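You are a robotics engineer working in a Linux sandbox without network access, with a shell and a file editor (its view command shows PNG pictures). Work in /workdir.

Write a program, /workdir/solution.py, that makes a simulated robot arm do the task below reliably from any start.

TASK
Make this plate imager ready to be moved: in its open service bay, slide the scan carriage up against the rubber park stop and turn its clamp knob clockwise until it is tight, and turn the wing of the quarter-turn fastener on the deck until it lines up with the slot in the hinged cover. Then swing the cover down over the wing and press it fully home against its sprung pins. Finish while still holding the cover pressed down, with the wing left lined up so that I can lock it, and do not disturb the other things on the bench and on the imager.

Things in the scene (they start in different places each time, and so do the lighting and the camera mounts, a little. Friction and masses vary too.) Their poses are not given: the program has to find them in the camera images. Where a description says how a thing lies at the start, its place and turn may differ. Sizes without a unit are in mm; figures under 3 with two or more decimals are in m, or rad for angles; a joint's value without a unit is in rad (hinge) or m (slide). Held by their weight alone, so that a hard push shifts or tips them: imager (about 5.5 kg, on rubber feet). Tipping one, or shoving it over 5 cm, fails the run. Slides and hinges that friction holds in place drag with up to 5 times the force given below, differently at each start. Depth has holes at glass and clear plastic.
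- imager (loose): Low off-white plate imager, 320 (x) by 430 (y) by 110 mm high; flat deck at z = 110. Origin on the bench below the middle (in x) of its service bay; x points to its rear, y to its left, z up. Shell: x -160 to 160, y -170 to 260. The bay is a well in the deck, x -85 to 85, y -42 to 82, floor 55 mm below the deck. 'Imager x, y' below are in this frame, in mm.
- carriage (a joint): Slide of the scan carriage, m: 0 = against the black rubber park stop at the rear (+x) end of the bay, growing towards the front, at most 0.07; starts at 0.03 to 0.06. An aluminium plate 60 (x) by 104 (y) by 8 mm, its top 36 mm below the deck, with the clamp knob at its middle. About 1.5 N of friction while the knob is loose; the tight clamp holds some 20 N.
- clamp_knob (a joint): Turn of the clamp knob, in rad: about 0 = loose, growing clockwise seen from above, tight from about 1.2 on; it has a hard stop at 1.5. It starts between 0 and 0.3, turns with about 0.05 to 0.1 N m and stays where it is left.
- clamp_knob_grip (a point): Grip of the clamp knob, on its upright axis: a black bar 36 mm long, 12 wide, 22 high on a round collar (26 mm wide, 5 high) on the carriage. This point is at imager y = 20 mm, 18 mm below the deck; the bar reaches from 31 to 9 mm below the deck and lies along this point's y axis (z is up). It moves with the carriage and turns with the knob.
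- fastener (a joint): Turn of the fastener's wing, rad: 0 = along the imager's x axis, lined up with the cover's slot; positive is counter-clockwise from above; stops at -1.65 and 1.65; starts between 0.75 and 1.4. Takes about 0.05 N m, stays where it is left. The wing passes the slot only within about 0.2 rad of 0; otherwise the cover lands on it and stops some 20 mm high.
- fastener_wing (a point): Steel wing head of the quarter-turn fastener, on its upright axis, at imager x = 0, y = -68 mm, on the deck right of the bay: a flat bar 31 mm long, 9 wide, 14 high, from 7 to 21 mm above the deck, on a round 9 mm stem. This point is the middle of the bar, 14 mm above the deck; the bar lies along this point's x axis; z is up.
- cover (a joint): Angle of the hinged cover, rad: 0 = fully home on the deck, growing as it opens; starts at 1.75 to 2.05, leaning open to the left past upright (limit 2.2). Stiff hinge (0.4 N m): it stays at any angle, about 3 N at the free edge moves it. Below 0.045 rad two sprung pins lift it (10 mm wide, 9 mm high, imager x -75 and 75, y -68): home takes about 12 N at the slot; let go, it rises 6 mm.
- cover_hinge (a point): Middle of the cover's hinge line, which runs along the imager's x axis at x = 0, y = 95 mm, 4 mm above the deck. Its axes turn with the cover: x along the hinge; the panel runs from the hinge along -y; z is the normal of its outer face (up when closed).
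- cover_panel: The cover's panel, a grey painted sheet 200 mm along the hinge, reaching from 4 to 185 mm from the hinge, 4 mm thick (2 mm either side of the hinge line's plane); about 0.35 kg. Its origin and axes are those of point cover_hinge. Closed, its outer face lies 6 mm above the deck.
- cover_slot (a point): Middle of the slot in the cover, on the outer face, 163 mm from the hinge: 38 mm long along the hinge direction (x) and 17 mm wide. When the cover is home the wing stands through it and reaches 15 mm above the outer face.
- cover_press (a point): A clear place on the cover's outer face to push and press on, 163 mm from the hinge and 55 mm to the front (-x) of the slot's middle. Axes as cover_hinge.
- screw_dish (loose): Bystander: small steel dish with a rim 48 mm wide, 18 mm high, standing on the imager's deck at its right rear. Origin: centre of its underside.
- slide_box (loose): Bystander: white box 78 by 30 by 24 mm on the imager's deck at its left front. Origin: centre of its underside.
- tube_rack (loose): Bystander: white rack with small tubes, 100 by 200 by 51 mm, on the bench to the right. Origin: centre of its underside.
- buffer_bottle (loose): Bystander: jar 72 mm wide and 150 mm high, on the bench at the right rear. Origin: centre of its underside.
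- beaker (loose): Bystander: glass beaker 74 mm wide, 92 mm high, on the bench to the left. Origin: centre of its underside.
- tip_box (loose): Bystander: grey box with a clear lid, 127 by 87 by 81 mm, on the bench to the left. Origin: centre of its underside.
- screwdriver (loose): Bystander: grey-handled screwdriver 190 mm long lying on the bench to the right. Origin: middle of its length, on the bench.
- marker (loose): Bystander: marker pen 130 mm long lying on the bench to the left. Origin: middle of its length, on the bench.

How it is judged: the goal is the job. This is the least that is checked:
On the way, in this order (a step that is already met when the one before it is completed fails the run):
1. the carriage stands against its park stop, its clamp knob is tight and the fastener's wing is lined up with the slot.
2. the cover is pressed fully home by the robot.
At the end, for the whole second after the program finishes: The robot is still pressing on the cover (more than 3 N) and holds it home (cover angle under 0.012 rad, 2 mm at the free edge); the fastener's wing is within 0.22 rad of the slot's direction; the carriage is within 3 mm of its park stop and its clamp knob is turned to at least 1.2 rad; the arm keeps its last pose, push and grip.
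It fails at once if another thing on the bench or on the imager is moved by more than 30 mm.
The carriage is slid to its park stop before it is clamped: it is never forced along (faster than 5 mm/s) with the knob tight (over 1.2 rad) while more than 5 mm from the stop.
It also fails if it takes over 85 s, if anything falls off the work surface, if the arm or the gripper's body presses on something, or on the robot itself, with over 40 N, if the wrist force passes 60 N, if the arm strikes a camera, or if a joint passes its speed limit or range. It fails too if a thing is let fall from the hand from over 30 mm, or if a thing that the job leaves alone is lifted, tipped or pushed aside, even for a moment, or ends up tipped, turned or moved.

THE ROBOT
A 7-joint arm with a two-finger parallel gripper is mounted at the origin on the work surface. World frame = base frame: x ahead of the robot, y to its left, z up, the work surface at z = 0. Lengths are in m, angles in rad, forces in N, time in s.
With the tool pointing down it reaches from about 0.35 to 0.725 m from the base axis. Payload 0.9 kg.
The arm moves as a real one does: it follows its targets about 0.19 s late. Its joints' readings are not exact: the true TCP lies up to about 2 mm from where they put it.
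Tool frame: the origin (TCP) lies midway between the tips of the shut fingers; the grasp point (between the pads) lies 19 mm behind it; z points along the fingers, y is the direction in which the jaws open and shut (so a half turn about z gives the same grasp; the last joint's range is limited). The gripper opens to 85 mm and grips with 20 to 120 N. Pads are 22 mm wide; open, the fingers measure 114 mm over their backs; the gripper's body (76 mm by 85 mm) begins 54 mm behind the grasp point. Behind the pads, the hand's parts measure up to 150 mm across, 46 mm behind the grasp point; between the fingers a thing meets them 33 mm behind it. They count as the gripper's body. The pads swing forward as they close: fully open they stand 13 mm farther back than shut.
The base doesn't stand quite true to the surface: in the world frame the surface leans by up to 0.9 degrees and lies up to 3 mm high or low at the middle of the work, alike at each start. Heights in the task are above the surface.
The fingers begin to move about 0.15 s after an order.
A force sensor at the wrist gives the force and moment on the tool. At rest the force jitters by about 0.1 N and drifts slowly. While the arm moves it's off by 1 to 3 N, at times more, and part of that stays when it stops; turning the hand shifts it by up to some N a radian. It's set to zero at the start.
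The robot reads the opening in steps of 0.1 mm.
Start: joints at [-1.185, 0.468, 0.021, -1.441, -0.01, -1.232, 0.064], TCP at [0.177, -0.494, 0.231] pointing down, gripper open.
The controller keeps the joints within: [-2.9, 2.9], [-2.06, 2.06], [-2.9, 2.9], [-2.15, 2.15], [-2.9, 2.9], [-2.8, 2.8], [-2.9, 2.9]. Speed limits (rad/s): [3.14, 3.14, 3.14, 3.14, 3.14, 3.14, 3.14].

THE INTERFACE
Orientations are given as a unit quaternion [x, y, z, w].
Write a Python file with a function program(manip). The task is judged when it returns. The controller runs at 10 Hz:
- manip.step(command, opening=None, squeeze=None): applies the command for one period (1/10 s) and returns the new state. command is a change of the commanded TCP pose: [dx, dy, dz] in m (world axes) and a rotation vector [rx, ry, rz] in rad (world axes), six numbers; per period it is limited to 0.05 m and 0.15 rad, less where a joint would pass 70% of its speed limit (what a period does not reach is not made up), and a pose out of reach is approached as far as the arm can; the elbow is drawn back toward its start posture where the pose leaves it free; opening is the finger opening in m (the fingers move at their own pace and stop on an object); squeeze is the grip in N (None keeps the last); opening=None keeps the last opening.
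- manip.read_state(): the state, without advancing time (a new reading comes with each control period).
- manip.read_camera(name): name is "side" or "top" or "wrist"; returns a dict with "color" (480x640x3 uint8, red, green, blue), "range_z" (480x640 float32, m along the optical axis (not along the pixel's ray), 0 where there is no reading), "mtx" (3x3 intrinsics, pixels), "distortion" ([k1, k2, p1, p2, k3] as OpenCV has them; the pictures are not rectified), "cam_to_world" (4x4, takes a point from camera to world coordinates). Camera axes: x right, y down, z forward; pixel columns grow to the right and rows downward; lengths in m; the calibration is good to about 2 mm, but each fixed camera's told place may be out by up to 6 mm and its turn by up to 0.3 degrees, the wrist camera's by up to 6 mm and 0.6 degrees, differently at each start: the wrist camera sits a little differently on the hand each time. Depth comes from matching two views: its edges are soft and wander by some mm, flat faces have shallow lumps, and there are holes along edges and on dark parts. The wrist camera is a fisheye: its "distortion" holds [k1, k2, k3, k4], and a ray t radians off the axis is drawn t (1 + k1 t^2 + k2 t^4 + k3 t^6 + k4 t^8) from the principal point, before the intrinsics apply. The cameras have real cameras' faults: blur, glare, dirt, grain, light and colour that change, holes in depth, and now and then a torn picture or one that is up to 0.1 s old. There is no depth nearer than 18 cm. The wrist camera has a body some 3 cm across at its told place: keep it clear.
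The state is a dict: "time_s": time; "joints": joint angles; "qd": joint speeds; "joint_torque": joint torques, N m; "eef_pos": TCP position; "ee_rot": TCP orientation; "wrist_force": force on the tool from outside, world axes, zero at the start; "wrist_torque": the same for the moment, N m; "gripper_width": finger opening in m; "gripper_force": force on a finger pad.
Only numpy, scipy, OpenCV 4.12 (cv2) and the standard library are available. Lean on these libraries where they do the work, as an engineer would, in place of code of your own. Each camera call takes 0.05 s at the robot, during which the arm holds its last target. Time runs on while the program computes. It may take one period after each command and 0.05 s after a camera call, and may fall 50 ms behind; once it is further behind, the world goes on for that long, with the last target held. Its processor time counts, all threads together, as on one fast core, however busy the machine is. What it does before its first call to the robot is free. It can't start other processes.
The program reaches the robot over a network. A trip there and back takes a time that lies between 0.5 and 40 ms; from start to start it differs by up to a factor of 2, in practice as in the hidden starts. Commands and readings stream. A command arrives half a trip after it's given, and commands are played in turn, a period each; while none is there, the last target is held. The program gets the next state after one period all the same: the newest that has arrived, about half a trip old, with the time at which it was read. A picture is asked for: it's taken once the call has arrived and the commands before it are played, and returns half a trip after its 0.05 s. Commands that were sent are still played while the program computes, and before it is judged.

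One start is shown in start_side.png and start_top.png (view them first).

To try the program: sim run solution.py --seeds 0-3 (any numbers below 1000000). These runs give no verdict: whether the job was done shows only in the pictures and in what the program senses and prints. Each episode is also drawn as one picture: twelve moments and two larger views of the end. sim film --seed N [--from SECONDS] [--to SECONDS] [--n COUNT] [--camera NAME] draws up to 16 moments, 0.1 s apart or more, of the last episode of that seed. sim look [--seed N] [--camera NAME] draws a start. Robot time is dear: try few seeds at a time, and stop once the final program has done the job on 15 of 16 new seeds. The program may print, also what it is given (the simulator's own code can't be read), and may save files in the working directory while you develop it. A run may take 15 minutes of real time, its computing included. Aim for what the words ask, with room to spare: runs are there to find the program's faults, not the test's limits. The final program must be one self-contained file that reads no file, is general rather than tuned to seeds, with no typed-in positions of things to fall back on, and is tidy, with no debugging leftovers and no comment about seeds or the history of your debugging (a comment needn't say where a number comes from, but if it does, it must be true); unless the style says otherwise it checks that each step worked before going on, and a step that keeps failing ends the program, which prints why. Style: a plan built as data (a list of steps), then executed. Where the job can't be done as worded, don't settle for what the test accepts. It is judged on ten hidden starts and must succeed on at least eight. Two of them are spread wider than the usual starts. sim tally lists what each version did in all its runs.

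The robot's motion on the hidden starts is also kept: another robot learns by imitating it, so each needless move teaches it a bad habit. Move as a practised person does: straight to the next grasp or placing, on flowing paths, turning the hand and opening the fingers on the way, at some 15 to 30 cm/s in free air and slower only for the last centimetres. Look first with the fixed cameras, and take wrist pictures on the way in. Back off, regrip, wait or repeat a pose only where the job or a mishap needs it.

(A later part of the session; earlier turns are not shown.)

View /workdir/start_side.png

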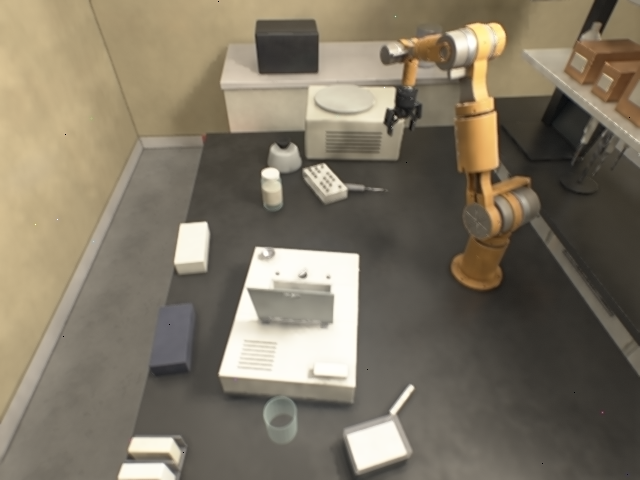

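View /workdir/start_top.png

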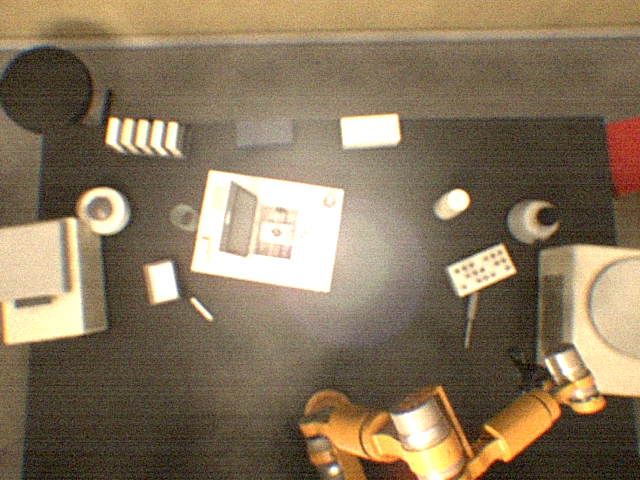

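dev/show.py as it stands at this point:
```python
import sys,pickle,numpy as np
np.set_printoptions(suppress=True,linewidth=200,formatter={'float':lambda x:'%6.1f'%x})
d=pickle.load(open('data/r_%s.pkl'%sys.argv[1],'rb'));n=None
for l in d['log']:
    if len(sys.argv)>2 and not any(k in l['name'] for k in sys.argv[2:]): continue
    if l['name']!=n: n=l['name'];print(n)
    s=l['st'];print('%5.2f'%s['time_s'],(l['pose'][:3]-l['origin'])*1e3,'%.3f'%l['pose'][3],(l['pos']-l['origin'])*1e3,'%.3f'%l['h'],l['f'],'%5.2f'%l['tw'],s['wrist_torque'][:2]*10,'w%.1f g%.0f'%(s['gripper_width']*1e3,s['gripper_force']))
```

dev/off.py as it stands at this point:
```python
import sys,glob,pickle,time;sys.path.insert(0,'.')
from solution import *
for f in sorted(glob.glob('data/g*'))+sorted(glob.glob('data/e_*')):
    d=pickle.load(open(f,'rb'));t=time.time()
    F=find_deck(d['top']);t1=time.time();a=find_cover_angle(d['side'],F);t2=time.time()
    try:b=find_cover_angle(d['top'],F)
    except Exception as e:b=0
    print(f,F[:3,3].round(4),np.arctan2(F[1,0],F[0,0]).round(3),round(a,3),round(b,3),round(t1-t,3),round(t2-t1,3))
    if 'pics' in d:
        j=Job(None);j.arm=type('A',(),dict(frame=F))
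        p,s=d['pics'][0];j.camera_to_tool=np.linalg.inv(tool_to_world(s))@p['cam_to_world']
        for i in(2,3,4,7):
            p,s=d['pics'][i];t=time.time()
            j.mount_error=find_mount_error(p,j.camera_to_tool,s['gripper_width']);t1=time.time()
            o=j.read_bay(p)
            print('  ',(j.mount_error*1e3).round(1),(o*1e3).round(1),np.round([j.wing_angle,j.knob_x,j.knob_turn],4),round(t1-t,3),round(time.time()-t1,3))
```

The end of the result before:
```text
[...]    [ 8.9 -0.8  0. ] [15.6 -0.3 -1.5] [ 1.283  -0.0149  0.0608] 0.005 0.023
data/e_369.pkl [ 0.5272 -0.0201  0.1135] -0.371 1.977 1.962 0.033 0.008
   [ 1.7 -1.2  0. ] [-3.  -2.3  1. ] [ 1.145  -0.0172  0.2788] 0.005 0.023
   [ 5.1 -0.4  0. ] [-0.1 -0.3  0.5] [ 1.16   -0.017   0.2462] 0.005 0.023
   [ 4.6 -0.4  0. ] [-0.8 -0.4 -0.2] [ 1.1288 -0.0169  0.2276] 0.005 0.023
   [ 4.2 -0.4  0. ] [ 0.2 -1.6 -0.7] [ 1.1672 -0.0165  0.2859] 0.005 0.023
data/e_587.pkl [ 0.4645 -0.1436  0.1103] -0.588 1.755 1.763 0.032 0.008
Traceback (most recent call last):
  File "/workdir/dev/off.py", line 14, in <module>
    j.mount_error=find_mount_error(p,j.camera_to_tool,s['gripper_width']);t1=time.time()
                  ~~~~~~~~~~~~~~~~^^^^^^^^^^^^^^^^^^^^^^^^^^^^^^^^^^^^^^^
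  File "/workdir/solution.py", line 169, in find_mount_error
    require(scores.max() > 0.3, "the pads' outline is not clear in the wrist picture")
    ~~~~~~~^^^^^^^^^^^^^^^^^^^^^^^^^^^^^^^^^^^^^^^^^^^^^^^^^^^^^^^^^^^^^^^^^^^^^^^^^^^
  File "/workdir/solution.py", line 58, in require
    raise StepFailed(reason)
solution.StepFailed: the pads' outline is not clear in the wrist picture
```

```bash
cd /workdir; sed -i 's/for i in(2,3,4,7)/for i in(3,4)/' dev/off.py; python3 dev/off.py | tail -3; sim run dev/run.py --seeds 0; python3 dev/show.py 53_-2
```

```text
data/e_587.pkl [ 0.4645 -0.1436  0.1103] -0.588 1.755 1.763 0.031 0.008
   [4.7 0.4 0. ] [-2.7  0.5 -0.1] [ 0.841  -0.0095  0.1961] 0.005 0.024
   [4.2 0.8 0. ] [-3.6  0.   0.2] [ 0.8467 -0.0093  0.2008] 0.005 0.024
seed 0: stopped at 19.05 s: the force at the wrist passed 60 N (19.05 s, 0.07 s of it while the program computed)
  peaks (forces smoothed over 0.04 s; joint_speed as a share of its limit): {'wrist_N': 60.2, 'joint_speed': 0.36}
  printed:
      0.3 find the imager          o [0.0, 0.0, 0.0] wing None knob None None | pos [-154.6, -568.8, 117.4] -0.856 f [0. 0. 0.]
      2.7 look at the bay          o [-1.0, -0.1, 0.1] wing 1.14 knob -17.3 0.249 | pos [-4.8, -81.5, 97.8] 1.018 f [-1.3 -1.4  0.1]
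      5.8 line up the wing         o [0.2, -2.4, 0.1] wing 1.14 knob -17.3 0.249 | pos [-1.2, -67.2, 10.0] 0.028 f [ 0.3  0.8 -0.5]
      8.2 grip the knob            o [0.2, -2.4, 0.1] wing 1.14 knob -17.3 0.249 | pos [-17.7, 20.3, -20.9] 1.322 f [-1.3 -0.2 12.7]
      9.8 park the carriage        o [0.2, -2.4, 0.1] wing 1.14 knob -17.3 0.249 | pos [35.4, 20.7, -20.8] 1.321 f [-11.9   2.1   4.8]
     12.2 tighten the knob         o [0.2, -2.4, 0.1] wing 1.14 knob -17.3 0.249 | pos [39.6, 19.5, -19.1] -0.04 f [ 0.1  1.4 -0.3]
     14.3 reach behind the cover   o [0.2, -2.4, 0.1] wing 0.071 knob 36.1 1.482 | pos [-54.0, 200.0, 176.1] -0.001 f [-0.7  0.7 -1.5]
     17.6 swing the cover down     o [0.2, -2.4, 0.1] wing 0.071 knob 36.1 1.482 | pos [-53.6, -64.1, 30.6] 0.002 f [0.6 5.2 2.5]
    tag 53_-2 yaw -0.37 cover 1.9769583940505981 mount [ 0.00470833 -0.000375    0.        ]
seed 0 drawn, picture: /workdir/pics/film_10_0.png
1 run
look at the bay
 0.38 [-152.6 -562.3  117.2] -0.831 [-154.6 -568.8  117.4] -0.856 [  -0.1    0.1   -0.2] -0.01 [  -0.0   -0.0] w85.4 g0
 0.48 [-148.6 -549.2  116.9] -0.781 [-154.2 -568.1  117.5] -0.850 [  -0.1   -0.6   -0.6] -0.00 [  -0.4    0.3] w83.0 g0
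 0.58 [-142.5 -529.6  116.4] -0.706 [-152.2 -561.3  117.3] -0.823 [  -2.1   -0.6   -1.1]  0.00 [  -0.2    0.5] w69.8 g0
 0.68 [-134.5 -503.5  115.8] -0.605 [-147.8 -547.3  116.9] -0.771 [  -2.3   -0.4   -0.1]  0.02 [  -0.2    0.5] w55.4 g0
 0.78 [-126.4 -477.4  115.1] -0.505 [-141.3 -527.7  116.7] -0.697 [  -2.1   -0.3    0.2]  0.01 [  -0.0    0.3] w40.1 g0
 0.88 [-118.3 -451.2  114.5] -0.404 [-133.6 -504.2  116.3] -0.607 [  -1.4   -1.0   -0.8]  0.00 [  -0.2    0.3] w32.0 g0
 0.98 [-110.3 -425.1  113.8] -0.304 [-125.6 -478.9  115.8] -0.511 [  -1.3   -0.8   -1.3]  0.01 [   0.1    0.1] w32.0 g0
 1.08 [-102.2 -399.0  113.2] -0.203 [-117.6 -453.1  115.3] -0.412 [  -1.6    1.0    0.2]  0.00 [   0.0    0.3] w32.0 g0
 1.18 [ -94.1 -372.9  112.5] -0.103 [-109.5 -427.1  114.6] -0.312 [  -0.5   -0.2   -0.2]  0.01 [   0.1    0.3] w32.0 g0
 1.28 [ -86.1 -346.8  111.9] -0.002 [-101.5 -401.1  114.0] -0.212 [  -2.3   -0.4    0.1]  0.00 [  -0.1    0.5] w32.0 g0
 1.38 [ -78.0 -320.6  111.3] 0.098 [ -93.5 -375.0  113.4] -0.111 [  -1.2    1.6   -0.1]  0.00 [  -0.0    0.4] w32.0 g0
 1.48 [ -69.9 -294.5  110.6] 0.199 [ -85.4 -348.9  112.7] -0.011 [  -1.2    0.1    0.4]  0.01 [  -0.1    0.5] w32.0 g0
 1.58 [ -61.9 -268.4  110.0] 0.299 [ -77.4 -322.8  112.1] 0.090 [  -1.6    0.5    0.2]  0.01 [  -0.2    0.4] w32.0 g0
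 1.68 [ -53.8 -242.3  109.3] 0.400 [ -69.4 -296.8  111.5] 0.190 [  -1.8   -0.8   -0.5]  0.01 [  -0.1    0.6] w32.0 g0
 1.78 [ -45.7 -216.1  108.7] 0.500 [ -61.4 -270.7  111.1] 0.291 [  -3.5   -0.8   -0.7]  0.02 [  -0.2    0.5] w32.0 g0
 1.88 [ -37.7 -190.0  108.0] 0.601 [ -54.3 -244.6  111.2] 0.391 [  -0.9   -0.9   -0.4]  0.01 [  -0.1    0.6] w32.0 g0
 1.98 [ -29.6 -163.9  107.4] 0.701 [ -46.6 -218.5  110.4] 0.492 [  -1.2   -1.5   -0.3]  0.02 [  -0.2    0.6] w32.0 g0
 2.08 [ -21.5 -137.8  106.7] 0.802 [ -38.4 -192.5  109.9] 0.593 [  -1.7   -1.4   -0.2]  0.02 [  -0.2    0.7] w32.0 g0
 2.18 [ -13.5 -111.7  106.1] 0.902 [ -30.4 -166.5  109.3] 0.694 [  -2.7   -1.4   -0.6]  0.02 [  -0.2    0.6] w32.0 g0
 2.28 [  -7.1  -91.0  102.7] 0.982 [ -22.4 -140.4  108.6] 0.794 [  -0.9    0.3    0.4]  0.00 [  -0.2    0.6] w32.0 g0
 2.38 [  -2.7  -76.8   96.1] 1.036 [ -14.9 -116.0  107.1] 0.887 [  -1.7   -1.9   -0.8]  0.02 [  -0.1    0.6] w32.0 g0
 2.48 [  -0.3  -69.1   89.7] 1.066 [  -9.1  -95.8  103.5] 0.963 [  -1.3   -1.6   -0.5]  0.03 [  -0.2    0.2] w32.0 g0
 2.58 [  -0.0  -68.0   83.4] 1.070 [  -5.7  -81.7   97.9] 1.018 [  -1.3   -1.4    0.1]  0.02 [  -0.3    0.4] w32.0 g0
line up the wing
 2.77 [   0.9  -67.9   80.2] 1.074 [  -0.9  -69.1   87.0] 1.063 [   0.2    0.8   -1.0]  0.01 [  -0.3    0.5] w32.0 g0
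 2.87 [   0.8  -67.9   73.9] 1.083 [   0.3  -68.6   84.0] 1.069 [  -0.1   -0.8   -0.1] -0.00 [  -0.5    0.7] w32.0 g0
 2.97 [   0.6  -67.9   64.5] 1.096 [   2.4  -68.6   80.9] 1.076 [   0.3    0.2    0.7]  0.00 [  -0.4    0.5] w32.0 g0
 3.07 [   0.4  -67.9   52.0] 1.114 [   3.1  -68.4   74.7] 1.085 [   0.3    0.1    0.2] -0.01 [  -0.4    0.5] w32.0 g0
 3.17 [   0.2  -68.0   41.0] 1.127 [   2.1  -68.2   64.6] 1.098 [  -0.3   -0.4   -0.8] -0.00 [  -0.4    0.6] w32.0 g0
 3.27 [   0.1  -68.0   31.5] 1.136 [   1.1  -68.2   53.2] 1.112 [   0.3   -0.2    0.4] -0.00 [  -0.4    0.6] w32.0 g0
 3.37 [   0.0  -68.0   23.7] 1.140 [   0.6  -68.2   42.5] 1.124 [   0.1   -1.4   -0.4] -0.01 [  -0.7    0.7] w32.0 g0
 3.47 [   0.0  -68.0   17.4] 1.140 [   0.3  -68.1   33.1] 1.132 [  -0.5   -0.1   -0.2]  0.00 [  -0.5    0.8] w32.0 g0
 3.57 [   0.0  -68.0   12.7] 1.140 [   0.1  -68.1   25.3] 1.137 [   0.2   -1.1   -0.4]  0.01 [  -0.4    0.7] w32.0 g0
 3.67 [   0.0  -68.0    9.6] 1.140 [   0.1  -68.1   19.0] 1.139 [  -0.1   -0.5   -0.6] -0.00 [  -0.5    0.7] w32.0 g0
 3.77 [   0.0  -68.0    9.6] 1.140 [  -0.0  -68.0   14.3] 1.140 [   0.2   -0.5   -0.4]  0.00 [  -0.5    0.5] w32.0 g0
 3.87 [   0.0  -68.0    9.6] 1.140 [  -0.1  -68.1   11.6] 1.140 [   0.3   -0.5   -0.5]  0.00 [  -0.5    0.6] w29.5 g0
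 3.97 [   0.0  -68.0    9.6] 1.140 [  -0.5  -68.2   10.3] 1.140 [  -0.2   -0.5   -0.5]  0.00 [  -0.5    0.6] w15.0 g0
 4.07 [   0.0  -68.0    9.6] 1.140 [  -0.3  -68.5   10.2] 1.141 [   2.2   -0.7    3.2]  0.06 [  -3.8   -3.5] w7.2 g53
 4.17 [   0.0  -68.0    9.6] 1.112 [  -0.2  -68.5   10.2] 1.140 [   0.8   -1.1    4.8]  0.07 [  -2.4   -0.7] w7.2 g53
 4.27 [   0.0  -68.0    9.7] 1.055 [  -0.2  -68.5   10.2] 1.130 [   0.9   -1.1    5.6]  0.07 [  -2.3    0.2] w7.2 g53
 4.37 [   0.0  -68.0    9.9] 0.969 [  -0.2  -68.5   10.2] 1.098 [   0.7   -1.3    4.0]  0.09 [  -2.9   -0.7] w7.2 g53
 4.47 [   0.0  -68.0   10.0] 0.855 [  -0.0  -68.5   10.2] 1.041 [   1.8   -0.8    3.2]  0.09 [  -3.4   -1.8] w7.2 g53
 4.57 [   0.0  -68.0   10.0] 0.741 [   0.1  -68.6   10.2] 0.957 [   2.7   -0.9    2.4]  0.09 [  -3.9   -2.6] w7.2 g53
 4.67 [   0.0  -68.0   10.0] 0.627 [   0.3  -68.8   10.2] 0.857 [   2.5   -2.1    1.9]  0.08 [  -4.4   -2.4] w7.2 g53
 4.77 [   0.1  -68.0   10.0] 0.513 [   0.5  -68.9   10.2] 0.748 [   1.5   -2.9    3.0]  0.09 [  -5.0   -1.3] w7.2 g53
 4.87 [   0.1  -68.0   10.1] 0.399 [   0.7  -69.1   10.2] 0.636 [   2.2   -2.5    2.8]  0.08 [  -5.8   -1.2] w7.2 g53
 4.97 [   0.1  -68.1   10.1] 0.285 [   0.8  -69.3   10.2] 0.523 [   2.5   -2.2    2.5]  0.08 [  -6.5   -1.9] w7.2 g53
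 5.07 [   0.1  -68.1   10.1] 0.171 [   1.0  -69.5   10.2] 0.409 [   3.2   -2.9    0.7]  0.08 [  -7.2   -2.5] w7.2 g53
 5.17 [   0.1  -68.1   10.1] 0.086 [   1.1  -69.7   10.2] 0.296 [   2.9   -4.1    0.7]  0.09 [  -7.7   -2.7] w7.2 g52
 5.27 [   0.2  -68.2   10.1] 0.029 [   1.1  -70.0   10.2] 0.193 [   4.0   -3.2    1.1]  0.08 [  -8.2   -2.9] w7.2 g52
 5.37 [   0.2  -68.2   10.1] 0.029 [   1.2  -70.1   10.2] 0.112 [   3.0   -2.5    1.3]  0.08 [  -8.2   -2.8] w7.2 g52
 5.47 [   0.3  -68.3   10.1] 0.029 [   1.2  -70.2   10.2] 0.065 [   2.8   -2.8    1.2]  0.06 [  -8.3   -2.4] w7.2 g52
 5.57 [  -0.9  -66.0   10.1] 0.029 [  -0.0  -68.0   10.2] 0.043 [   3.5   -3.7    0.5]  0.07 [  -9.9   -2.9] w7.2 g52
 5.67 [  -0.9  -66.0   10.1] 0.029 [  -0.2  -68.0   10.1] 0.034 [   1.9   -1.3   -0.2] -0.02 [  -2.6   -0.2] w9.7 g0
 5.77 [  -0.9  -66.0   10.1] 0.029 [  -1.2  -67.2   10.0] 0.028 [   0.3    0.8   -0.5] -0.02 [  -0.2    0.6] w24.2 g0
grip the knob
 5.87 [  -0.9  -66.0   13.5] 0.029 [  -1.5  -65.4    9.7] 0.028 [   0.4    1.1   -0.2] -0.02 [   0.1    0.4] w32.0 g0
 5.97 [  -0.9  -66.0   20.4] 0.029 [  -2.5  -64.6    9.6] 0.030 [   0.5    1.0   -0.1] -0.02 [  -0.0    0.4] w32.0 g0
 6.07 [  -1.2  -64.5   27.8] 0.050 [  -2.9  -65.2   12.7] 0.030 [  -0.2    1.6   -0.3] -0.02 [   0.0    0.5] w32.0 g0
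 6.17 [  -1.8  -61.1   34.7] 0.102 [  -2.0  -65.1   19.6] 0.037 [  -0.2    0.7    0.2] -0.01 [  -0.1    0.4] w32.0 g0
 6.27 [  -2.9  -55.8   37.7] 0.182 [  -1.6  -63.5   27.1] 0.065 [  -0.6    0.1   -0.3] -0.01 [  -0.2    0.6] w32.0 g0
 6.37 [  -4.3  -48.5   36.7] 0.291 [  -0.5  -59.7   34.0] 0.117 [   0.3    0.4   -0.0] -0.02 [  -0.1    0.3] w32.0 g0
 6.47 [  -5.7  -40.8   34.8] 0.408 [  -1.3  -54.4   37.4] 0.195 [  -0.7    0.1    0.1] -0.01 [  -0.1    0.7] w32.0 g0
 6.57 [  -7.2  -33.0   33.0] 0.524 [  -2.7  -47.8   37.5] 0.294 [  -0.7   -0.6   -0.6] -0.01 [  -0.1    0.8] w32.0 g0
 6.67 [  -8.7  -25.3   31.1] 0.640 [  -4.3  -40.4   36.4] 0.403 [   0.8    0.8   -0.4] -0.02 [  -0.0    1.0] w32.0 g0
 6.77 [ -10.2  -17.5   29.2] 0.757 [  -5.8  -32.8   34.7] 0.517 [  -0.1   -0.1   -0.8] -0.01 [  -0.3    1.1] w32.0 g0
 6.87 [ -11.6   -9.8   27.3] 0.873 [  -7.3  -25.1   33.0] 0.632 [  -0.4    0.6    0.8] -0.00 [  -0.2    1.4] w32.0 g0
 6.97 [ -13.1   -2.1   25.4] 0.990 [  -8.6  -17.9   31.2] 0.750 [  -0.3   -0.0   -0.3] -0.02 [  -0.5    1.3] w32.0 g0
 7.07 [ -14.6    5.7   23.5] 1.106 [  -9.9  -10.5   29.3] 0.868 [  -0.5   -0.2    0.1] -0.00 [  -0.7    1.4] w32.0 g0
 7.17 [ -15.8   12.2   19.7] 1.204 [ -11.4   -2.8   27.4] 0.983 [  -0.3    1.0    1.1] -0.00 [  -0.8    1.4] w32.0 g0
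 7.27 [ -16.7   16.7   12.9] 1.272 [ -12.6    4.5   25.5] 1.092 [  -0.9    0.2   -0.5] -0.00 [  -1.0    1.3] w32.0 g0
 7.37 [ -17.2   19.3    4.7] 1.311 [ -13.0   10.7   23.3] 1.184 [   0.3    0.1    0.1]  0.00 [  -1.3    1.4] w32.0 g0
 7.47 [ -17.3   20.0   -4.8] 1.321 [ -13.6   15.2   17.4] 1.251 [  -0.2    0.0   -0.3] -0.00 [  -1.4    1.2] w32.0 g0
 7.57 [ -17.3   20.0  -13.5] 1.321 [ -14.1   17.9    9.5] 1.292 [   0.3   -0.0   -0.8] -0.01 [  -1.5    1.2] w32.0 g0
 7.67 [ -17.3   20.0  -18.8] 1.321 [ -14.4   19.6    0.6] 1.311 [  -0.2   -0.4   -1.2]  0.00 [  -1.5    1.4] w32.0 g0
 7.77 [ -17.3   20.0  -22.3] 1.321 [ -15.5   20.1   -8.6] 1.318 [  -0.0   -0.1   -0.7]  0.00 [  -1.5    1.2] w32.0 g0
 7.87 [ -17.3   20.0  -22.3] 1.321 [ -16.4   19.6  -15.5] 1.320 [   0.5   -0.3    0.4]  0.01 [  -1.7    1.3] w32.0 g0
 7.97 [ -17.3   20.0  -22.3] 1.321 [ -16.9   19.7  -19.3] 1.321 [   0.1   -0.6   -0.1]  0.01 [  -1.8    1.4] w29.5 g0
 8.07 [ -17.3   20.0  -22.3] 1.321 [ -17.5   19.9  -20.8] 1.321 [  -8.2    0.9    7.4]  0.21 [   7.6   11.9] w15.0 g3
 8.17 [ -17.6   20.0  -22.1] 1.321 [ -17.7   20.3  -20.9] 1.322 [  -1.3   -0.2   12.7] -0.00 [   3.4    1.7] w10.3 g51
park the carriage
 8.27 [ -11.6   20.0  -21.6] 1.321 [ -17.7   20.3  -20.9] 1.322 [  -1.1    0.5    9.1] -0.01 [   3.0    1.6] w10.3 g51
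 8.37 [  -4.6   20.0  -21.4] 1.321 [ -16.7   20.3  -20.9] 1.322 [  -4.7   -1.1   11.3]  0.13 [   5.0    7.8] w10.3 g51
 8.47 [   2.4   20.0  -21.0] 1.321 [ -12.5   20.3  -20.9] 1.322 [  -4.9   -0.6   10.0]  0.12 [   4.7    7.7] w10.3 g51
 8.57 [   9.4   20.0  -20.7] 1.321 [  -6.7   20.4  -20.9] 1.322 [  -4.2   -0.3    8.3]  0.12 [   4.3    8.0] w10.3 g51
 8.67 [  16.4   20.0  -20.4] 1.321 [  -0.4   20.5  -20.8] 1.322 [  -4.5   -2.0    7.1]  0.11 [   2.2    8.9] w10.3 g51
 8.77 [  23.4   20.0  -20.2] 1.321 [   5.9   20.6  -20.8] 1.322 [  -3.6   -2.8    6.7]  0.09 [  -1.2    9.9] w10.3 g51
 8.87 [  30.2   20.0  -20.0] 1.321 [  12.3   20.7  -20.8] 1.322 [  -4.9   -5.1    6.2]  0.09 [  -4.8   11.3] w10.3 g51
 8.97 [  33.6   19.8  -19.9] 1.321 [  18.9   20.8  -20.8] 1.322 [  -4.5   -6.0    6.5]  0.09 [  -5.0   11.0] w10.3 g51
 9.07 [  35.3   19.7  -19.7] 1.321 [  24.6   20.8  -20.8] 1.322 [  -4.4   -5.4    5.2]  0.08 [  -4.6   10.8] w10.3 g51
 9.17 [  36.3   19.5  -19.5] 1.321 [  28.3   20.8  -20.8] 1.322 [  -4.0   -2.5    4.0]  0.09 [  -1.2    9.7] w10.3 g51
 9.27 [  37.3   19.5  -19.5] 1.321 [  30.9   20.8  -20.7] 1.323 [  -4.0    0.7    1.3]  0.13 [   3.5    8.5] w10.3 g50
 9.37 [  38.3   19.5  -19.5] 1.321 [  33.1   20.7  -20.7] 1.323 [  -3.9    2.9   -2.4]  0.16 [   6.2    7.5] w10.3 g50
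 9.47 [  39.3   19.6  -19.5] 1.321 [  34.7   20.7  -20.7] 1.322 [  -4.1    3.3   -2.6]  0.20 [   7.7    7.0] w10.3 g50
 9.57 [  40.3   19.6  -19.5] 1.321 [  35.3   20.7  -20.7] 1.322 [  -6.2    3.3   -0.2]  0.25 [   9.2   10.3] w10.3 g50
 9.67 [  41.3   19.7  -19.5] 1.321 [  35.3   20.7  -20.8] 1.321 [  -9.2    2.4    2.2]  0.35 [  11.0   14.6] w10.3 g50
 9.77 [  42.3   19.7  -19.5] 1.321 [  35.4   20.7  -20.8] 1.321 [ -11.9    2.1    4.8]  0.41 [  12.7   19.0] w10.3 g51
tighten the knob
 9.87 [  42.2   19.7  -19.4] 1.292 [  35.5   20.8  -20.8] 1.321 [ -14.1    1.6    7.1]  0.51 [  14.4   23.2] w10.3 g51
 9.97 [  42.0   19.7  -19.2] 1.234 [  35.5   20.7  -20.8] 1.311 [ -13.2    2.0    5.7]  0.54 [  13.9   19.9] w10.3 g51
10.07 [  41.8   19.7  -19.0] 1.146 [  35.6   20.8  -20.8] 1.278 [ -15.7    1.9    5.0]  0.63 [  14.2   25.8] w10.3 g51
10.17 [  41.5   19.7  -18.9] 1.029 [  35.8   20.8  -21.0] 1.219 [ -20.9    0.7   19.4]  0.76 [  18.8   31.9] w10.3 g52
10.27 [  41.1   19.7  -18.2] 0.912 [  35.8   20.7  -21.0] 1.133 [ -20.9   -0.2   18.3]  0.74 [  18.3   31.8] w10.3 g52
10.37 [  40.6   19.7  -17.6] 0.795 [  35.9   20.7  -21.0] 1.030 [ -18.5    0.2   14.9]  0.65 [  16.8   28.6] w10.3 g52
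10.47 [  40.2   19.7  -17.1] 0.678 [  35.9   20.6  -20.9] 0.919 [ -15.4    2.3    9.6]  0.53 [  14.5   24.5] w10.3 g51
10.57 [  40.0   19.7  -16.7] 0.561 [  35.8   20.5  -20.6] 0.804 [  -7.7    2.4  -11.1]  0.31 [   7.8   15.3] w10.3 g49
10.67 [  40.0   19.7  -17.1] 0.443 [  35.8   20.5  -20.6] 0.688 [  -4.1    3.2  -13.8]  0.24 [   6.4   11.3] w10.3 g49
10.77 [  40.0   19.8  -17.6] 0.326 [  35.8   20.4  -20.6] 0.571 [  -4.4    3.3  -12.1]  0.23 [   7.4    8.4] w10.3 g49
10.87 [  40.0   19.8  -18.0] 0.239 [  35.8   20.3  -20.7] 0.455 [  -2.7    3.9  -10.2]  0.23 [   8.0    4.5] w10.3 g49
10.97 [  40.1   19.9  -18.3] 0.180 [  35.9   20.2  -20.7] 0.351 [  -2.9    4.7   -8.1]  0.24 [   8.3    5.8] w10.3 g49
11.07 [  40.2   20.0  -18.6] 0.155 [  36.0   20.2  -20.8] 0.267 [  -4.9    3.9   -5.5]  0.22 [   8.7    8.9] w10.3 g50
11.17 [  40.2   20.1  -18.7] 0.130 [  36.0   20.1  -20.8] 0.209 [  -7.8    2.3   -2.7]  0.18 [   7.4   12.1] w10.3 g50
11.27 [  40.2   20.1  -18.7] 0.105 [  36.0   20.1  -20.8] 0.166 [  -8.6    1.4   -0.5]  0.16 [   6.6   14.6] w10.3 g51
11.37 [  40.2   20.1  -18.7] 0.080 [  36.0   20.1  -20.8] 0.135 [  -9.1    1.4   -0.1]  0.16 [   7.1   15.2] w10.3 g51
11.47 [  40.2   20.1  -18.7] 0.055 [  36.0   20.1  -20.8] 0.107 [  -9.0    1.6   -0.6]  0.16 [   7.2   15.5] w10.3 g51
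11.57 [  40.2   20.1  -18.7] 0.030 [  36.0   20.1  -20.9] 0.081 [  -9.1    2.1    0.1]  0.15 [   7.5   15.4] w10.3 g51
11.67 [  40.2   20.1  -18.7] 0.005 [  36.0   20.0  -20.9] 0.058 [  -9.0    1.3    0.5]  0.44 [   7.3   15.9] w10.3 g51
11.77 [  40.2   20.1  -18.7] -0.020 [  36.0   20.0  -20.9] 0.036 [  -8.9    1.0    0.3]  0.75 [   7.0   16.0] w10.3 g52
11.87 [  40.2   20.1  -18.7] -0.045 [  36.0   20.0  -20.9] 0.013 [  -9.3    0.8    0.3]  0.99 [   6.6   16.2] w10.3 g54
11.97 [  40.2   20.1  -18.7] -0.045 [  36.0   20.0  -20.9] -0.010 [  -8.9    1.3    0.2]  1.16 [   6.5   16.4] w10.3 g58
12.07 [  40.2   20.1  -18.7] -0.045 [  36.4   19.9  -20.8] -0.030 [   0.8    3.8   -7.9]  0.29 [   5.6    4.7] w12.8 g12
12.17 [  40.2   20.1  -18.7] -0.045 [  39.6   19.5  -19.1] -0.040 [   0.1    1.4   -0.3] -0.02 [   0.7    1.7] w27.3 g0
reach behind the cover
12.27 [  40.2   20.1  -15.2] -0.045 [  40.3   19.2  -19.2] -0.043 [  -0.3    1.0   -0.1] -0.01 [   0.6    1.7] w32.0 g0
12.37 [  40.2   20.1   -8.3] -0.045 [  40.8   20.1  -18.5] -0.044 [  -0.2    1.7   -0.3] -0.01 [   0.7    1.8] w32.0 g0
12.47 [  38.4   20.1    5.2] -0.041 [  40.2   19.9  -14.6] -0.044 [  -0.5    1.9   -0.1] -0.03 [   0.6    1.9] w32.0 g0
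12.57 [  34.6   20.1   25.4] -0.033 [  39.0   19.5   -6.4] -0.043 [  -0.3    2.5   -0.5] -0.00 [   0.5    1.6] w32.0 g0
12.67 [  28.8   21.4   48.3] -0.021 [  37.3   19.7    7.8] -0.039 [  -0.5    0.6   -0.7] -0.02 [   0.5    1.6] w32.0 g0
12.77 [  20.5   27.1   72.7] -0.010 [  34.5   18.8   26.7] -0.035 [  -0.1    0.9   -0.0] -0.03 [   0.3    1.3] w32.0 g0
12.87 [  11.7   36.9   95.5] -0.003 [  29.3   20.8   48.5] -0.027 [  -0.1    0.4   -0.0] -0.04 [  -0.0    1.7] w32.0 g0
12.97 [   2.4   51.1  116.6] -0.000 [  21.7   28.2   71.2] -0.016 [   1.0    0.9    1.4] -0.04 [   0.4    1.7] w32.0 g0
13.15 [  -7.2   68.0  136.6] -0.000 [   7.9   46.1  107.0] -0.003 [  -0.0    0.4   -1.1]  0.01 [   0.6    1.7] w32.0 g0
13.25 [ -17.0   85.1  156.3] -0.000 [   1.4   54.5  120.0] -0.004 [  -0.8   -0.0   -2.0]  0.01 [   0.2    2.2] w29.5 g0
13.35 [ -27.8  103.5  173.5] -0.000 [  -6.7   68.1  136.5] -0.003 [   0.4    0.3   -1.1]  0.01 [   0.5    2.1] w15.0 g0
13.45 [ -38.6  122.6  187.3] -0.000 [ -16.1   84.8  154.5] -0.001 [  -1.5    1.1    0.3]  0.02 [   0.6    2.2] w0.8 g0
13.55 [ -46.9  140.9  196.1] -0.000 [ -26.3  102.8  171.0] -0.001 [  -1.7    1.0   -1.2]  0.02 [   0.8    2.5] w0.0 g0
13.65 [ -52.7  158.2  200.3] -0.000 [ -35.3  119.4  184.7] -0.003 [  -1.8   -0.2   -1.6]  0.01 [   0.6    2.7] w0.0 g0
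13.75 [ -55.0  173.6  201.9] -0.000 [ -43.1  136.9  194.6] -0.004 [  -1.5    0.8   -1.1]  0.02 [   1.0    2.6] w0.0 g0
13.85 [ -55.0  185.8  200.2] -0.000 [ -48.8  153.8  201.9] -0.005 [  -1.9    0.4   -0.2]  0.02 [   1.1    2.6] w0.0 g0
13.95 [ -55.0  194.4  194.9] -0.000 [ -51.7  168.8  203.8] -0.005 [  -2.4   -0.1   -0.4]  0.02 [   0.9    2.7] w0.0 g0
14.05 [ -55.0  199.6  186.1] -0.000 [ -53.1  181.6  200.7] -0.003 [  -1.7    1.0   -1.0]  0.02 [   1.1    2.4] w0.0 g0
14.15 [ -55.0  201.4  173.9] -0.000 [ -54.5  190.1  194.1] -0.002 [  -1.7    1.3   -1.3]  0.01 [   0.9    2.6] w0.0 g0
14.25 [ -55.0  201.4  163.4] -0.000 [ -53.6  197.4  186.8] -0.002 [  -0.5    0.8   -0.9]  0.02 [   1.1    2.2] w0.0 g0
14.35 [ -55.0  201.4  156.4] -0.000 [ -54.0  200.0  176.1] -0.001 [  -0.7    0.7   -1.5]  0.03 [   0.9    2.5] w0.0 g0
swing the cover down
14.45 [ -55.0  199.6  156.2] -0.000 [ -54.6  200.5  166.1] -0.001 [  -0.4   -0.4   -0.6] -0.02 [   0.8    2.7] w0.0 g0
14.55 [ -55.0  196.2  155.7] -0.000 [ -55.3  200.6  160.2] 0.001 [  -0.3   -0.5   -0.4] -0.02 [   0.9    2.8] w0.0 g0
14.65 [ -55.0  191.0  155.0] -0.000 [ -56.0  200.1  156.9] 0.004 [  -0.4   -0.4   -0.1] -0.01 [   1.0    2.6] w0.0 g0
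14.75 [ -55.0  184.1  154.3] -0.000 [ -56.1  196.8  154.2] 0.003 [  -0.3   -0.5   -0.1] -0.01 [   1.1    2.6] w0.0 g0
14.85 [ -55.0  177.4  154.5] -0.000 [ -55.7  191.2  153.8] 0.002 [  -0.4   -0.5   -0.3] -0.02 [   1.0    2.5] w0.0 g0
14.95 [ -55.0  169.5  155.8] -0.000 [ -55.5  184.8  154.2] 0.001 [  -0.5   -0.5   -0.2] -0.01 [   0.9    2.5] w0.0 g0
15.05 [ -55.0  160.0  158.2] 0.000 [ -55.3  179.9  155.4] 0.002 [  -2.1    6.6    0.9]  0.39 [  12.9    0.7] w-0.0 g4
15.15 [ -55.0  148.8  161.0] 0.000 [ -55.3  173.8  157.8] 0.004 [  -2.8    7.8    3.2]  0.45 [  12.9   -1.4] w-0.0 g4
15.25 [ -55.0  135.7  163.6] 0.000 [ -55.2  165.8  160.7] 0.006 [  -1.2    8.5    5.0]  0.47 [  12.3   -3.5] w-0.0 g4
15.35 [ -55.0  121.9  165.4] 0.000 [ -55.1  155.9  163.6] 0.008 [  -0.6    7.7    5.9]  0.47 [  11.8   -4.5] w-0.0 g4
15.45 [ -55.0  108.1  166.2] 0.000 [ -54.8  143.4  166.5] 0.009 [  -3.2    8.6    9.8]  0.44 [  12.1   -2.2] w-0.0 g4
15.55 [ -55.0   94.2  166.1] 0.000 [ -54.5  129.4  168.4] 0.010 [  -2.8    5.6    7.4]  0.37 [  10.3   -1.3] w-0.0 g4
15.65 [ -55.0   80.4  164.8] 0.000 [ -54.2  114.9  169.0] 0.009 [  -0.6    5.0    6.5]  0.32 [   8.8   -2.2] w-0.0 g3
15.75 [ -55.0   66.7  162.4] 0.000 [ -54.0  100.5  168.6] 0.009 [  -0.6    5.1    6.8]  0.29 [   8.1   -2.2] w-0.0 g3
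15.85 [ -55.0   53.3  158.9] 0.000 [ -53.8   86.4  167.3] 0.009 [  -1.3    4.8    6.8]  0.25 [   7.2   -2.2] w-0.0 g3
15.95 [ -55.0   40.2  154.2] 0.000 [ -53.7   72.4  165.0] 0.009 [  -0.9    4.4    6.6]  0.24 [   6.0   -2.3] w-0.0 g3
16.05 [ -55.0   27.6  148.6] 0.000 [ -53.5   58.6  161.5] 0.009 [  -0.3    2.7    6.8]  0.19 [   4.9   -2.6] w-0.0 g3
16.15 [ -55.0   15.4  141.9] 0.000 [ -53.4   44.9  156.9] 0.008 [   0.3    3.6    4.8]  0.18 [   5.1   -2.4] w-0.0 g3
16.25 [ -55.0    3.8  134.3] 0.000 [ -53.2   30.9  151.1] 0.004 [  -0.7    3.7    1.6]  0.21 [   9.1    0.6] w-0.0 g3
16.35 [ -55.0   -7.1  125.7] 0.000 [ -53.2   19.2  145.3] 0.003 [   0.8    6.1   -2.0]  0.34 [  12.6   -3.1] w-0.0 g2
16.45 [ -55.0  -17.3  116.3] 0.000 [ -53.2    8.0  138.1] 0.003 [  -0.3    5.5   -0.8]  0.28 [  12.0   -3.1] w-0.0 g2
16.55 [ -55.0  -26.7  106.2] 0.000 [ -52.9   -3.3  129.8] 0.003 [  -0.7    6.3    0.1]  0.23 [  11.8   -2.9] w-0.0 g2
16.65 [ -55.0  -35.3   95.3] 0.000 [ -52.7  -13.6  120.6] 0.003 [   0.0    6.0    0.9]  0.19 [  11.6   -3.4] w-0.0 g2
16.75 [ -55.0  -43.0   83.7] 0.000 [ -52.6  -23.1  110.6] 0.003 [  -0.5    6.1    1.3]  0.16 [  11.5   -3.5] w-0.0 g2
16.85 [ -55.0  -49.7   71.6] 0.000 [ -52.4  -31.8   99.8] 0.003 [   0.4    6.0    2.1]  0.12 [  11.4   -4.1] w-0.0 g2
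16.95 [ -55.0  -55.1   60.0] 0.000 [ -52.4  -39.6   88.2] 0.003 [   1.2    5.2    1.5]  0.10 [  10.6   -5.6] w-0.0 g2
17.05 [ -55.0  -59.1   49.8] 0.000 [ -52.5  -46.7   76.2] 0.003 [   2.7    5.3    2.8]  0.07 [   9.3   -7.4] w-0.0 g2
17.15 [ -55.0  -62.0   41.0] 0.000 [ -53.0  -52.8   64.6] 0.003 [   1.5    4.9    3.4]  0.05 [   7.5   -7.4] w-0.0 g2
17.25 [ -55.0  -63.8   33.7] 0.000 [ -53.4  -57.4   54.3] 0.002 [   1.7    4.1    3.3]  0.01 [   6.9   -6.6] w-0.0 g2
17.35 [ -55.0  -65.3   26.9] 0.000 [ -53.7  -60.6   45.8] 0.002 [   1.3    4.0    2.8] -0.00 [   7.3   -5.3] w-0.0 g2
17.45 [ -55.0  -66.2   21.7] 0.000 [ -53.5  -62.5   38.2] 0.002 [  -0.9    3.5    3.1] -0.02 [   7.8   -2.1] w-0.0 g2
17.55 [ -55.0  -66.8   18.3] 0.000 [ -53.6  -64.1   30.6] 0.002 [   0.6    5.2    2.5]  0.00 [   8.2   -4.9] w-0.0 g2
press the cover home
17.65 [ -55.0  -66.8   16.3] 0.000 [ -53.8  -65.5   24.8] 0.001 [   1.3    4.3    2.9]  0.00 [   6.5   -5.7] w-0.0 g2
17.75 [ -55.0  -66.8   14.3] 0.000 [ -54.0  -66.3   20.8] 0.001 [   1.5    3.9    3.7]  0.01 [   5.8   -6.7] w-0.0 g2
17.85 [ -55.0  -66.8   12.3] 0.000 [ -54.0  -66.6   17.9] -0.000 [   2.6    3.6    3.6]  0.01 [   3.6   -7.4] w-0.0 g2
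17.95 [ -55.0  -66.8   10.3] 0.000 [ -54.0  -66.7   15.6] -0.001 [   3.5    2.5    4.6]  0.01 [   1.2   -8.4] w-0.0 g2
18.05 [ -55.0  -66.8    8.3] 0.000 [ -54.3  -67.0   13.3] -0.001 [   4.0    1.6    4.7] -0.00 [   0.3   -7.9] w-0.0 g2
18.15 [ -55.0  -66.8    6.3] 0.000 [ -54.5  -67.2   11.1] -0.000 [   4.0    0.9    6.6]  0.01 [  -0.9   -8.2] w-0.0 g3
18.25 [ -55.0  -66.8    4.3] 0.000 [ -54.5  -67.3    9.4] -0.000 [   2.3    0.1    8.7]  0.01 [  -0.6   -5.7] w-0.0 g4
18.35 [ -55.0  -66.8    2.4] 0.000 [ -54.4  -67.4    7.7] -0.000 [   2.3    0.3   10.9]  0.00 [  -0.5   -4.4] w-0.0 g5
18.45 [ -55.0  -66.8    0.7] 0.000 [ -54.4  -67.4    5.9] -0.000 [   1.2    0.1   13.4] -0.01 [  -0.1   -3.0] w-0.0 g6
18.55 [ -55.0  -66.8   -0.8] 0.000 [ -54.4  -67.5    4.3] -0.000 [   0.5    0.5   16.0] -0.00 [   0.7   -1.9] w-0.0 g7
18.65 [ -55.0  -66.8   -2.0] 0.000 [ -54.4  -67.5    3.7] -0.000 [  -4.0    0.8   30.6] -0.01 [   4.2    6.6] w-0.0 g15
18.75 [ -55.0  -66.8   -2.0] 0.000 [ -54.3  -67.5    3.5] -0.000 [  -7.8    0.8   42.8] -0.01 [   7.2   13.3] w-0.0 g21
18.85 [ -55.0  -66.8   -2.0] 0.000 [ -54.3  -67.5    3.4] -0.000 [ -10.3    0.9   50.6] -0.01 [   9.1   17.7] w-0.0 g25
18.95 [ -55.0  -66.8   -2.0] 0.000 [ -54.2  -67.5    3.4] -0.000 [ -12.0    1.0   55.7] -0.02 [  10.4   21.0] w-0.0 g28
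```

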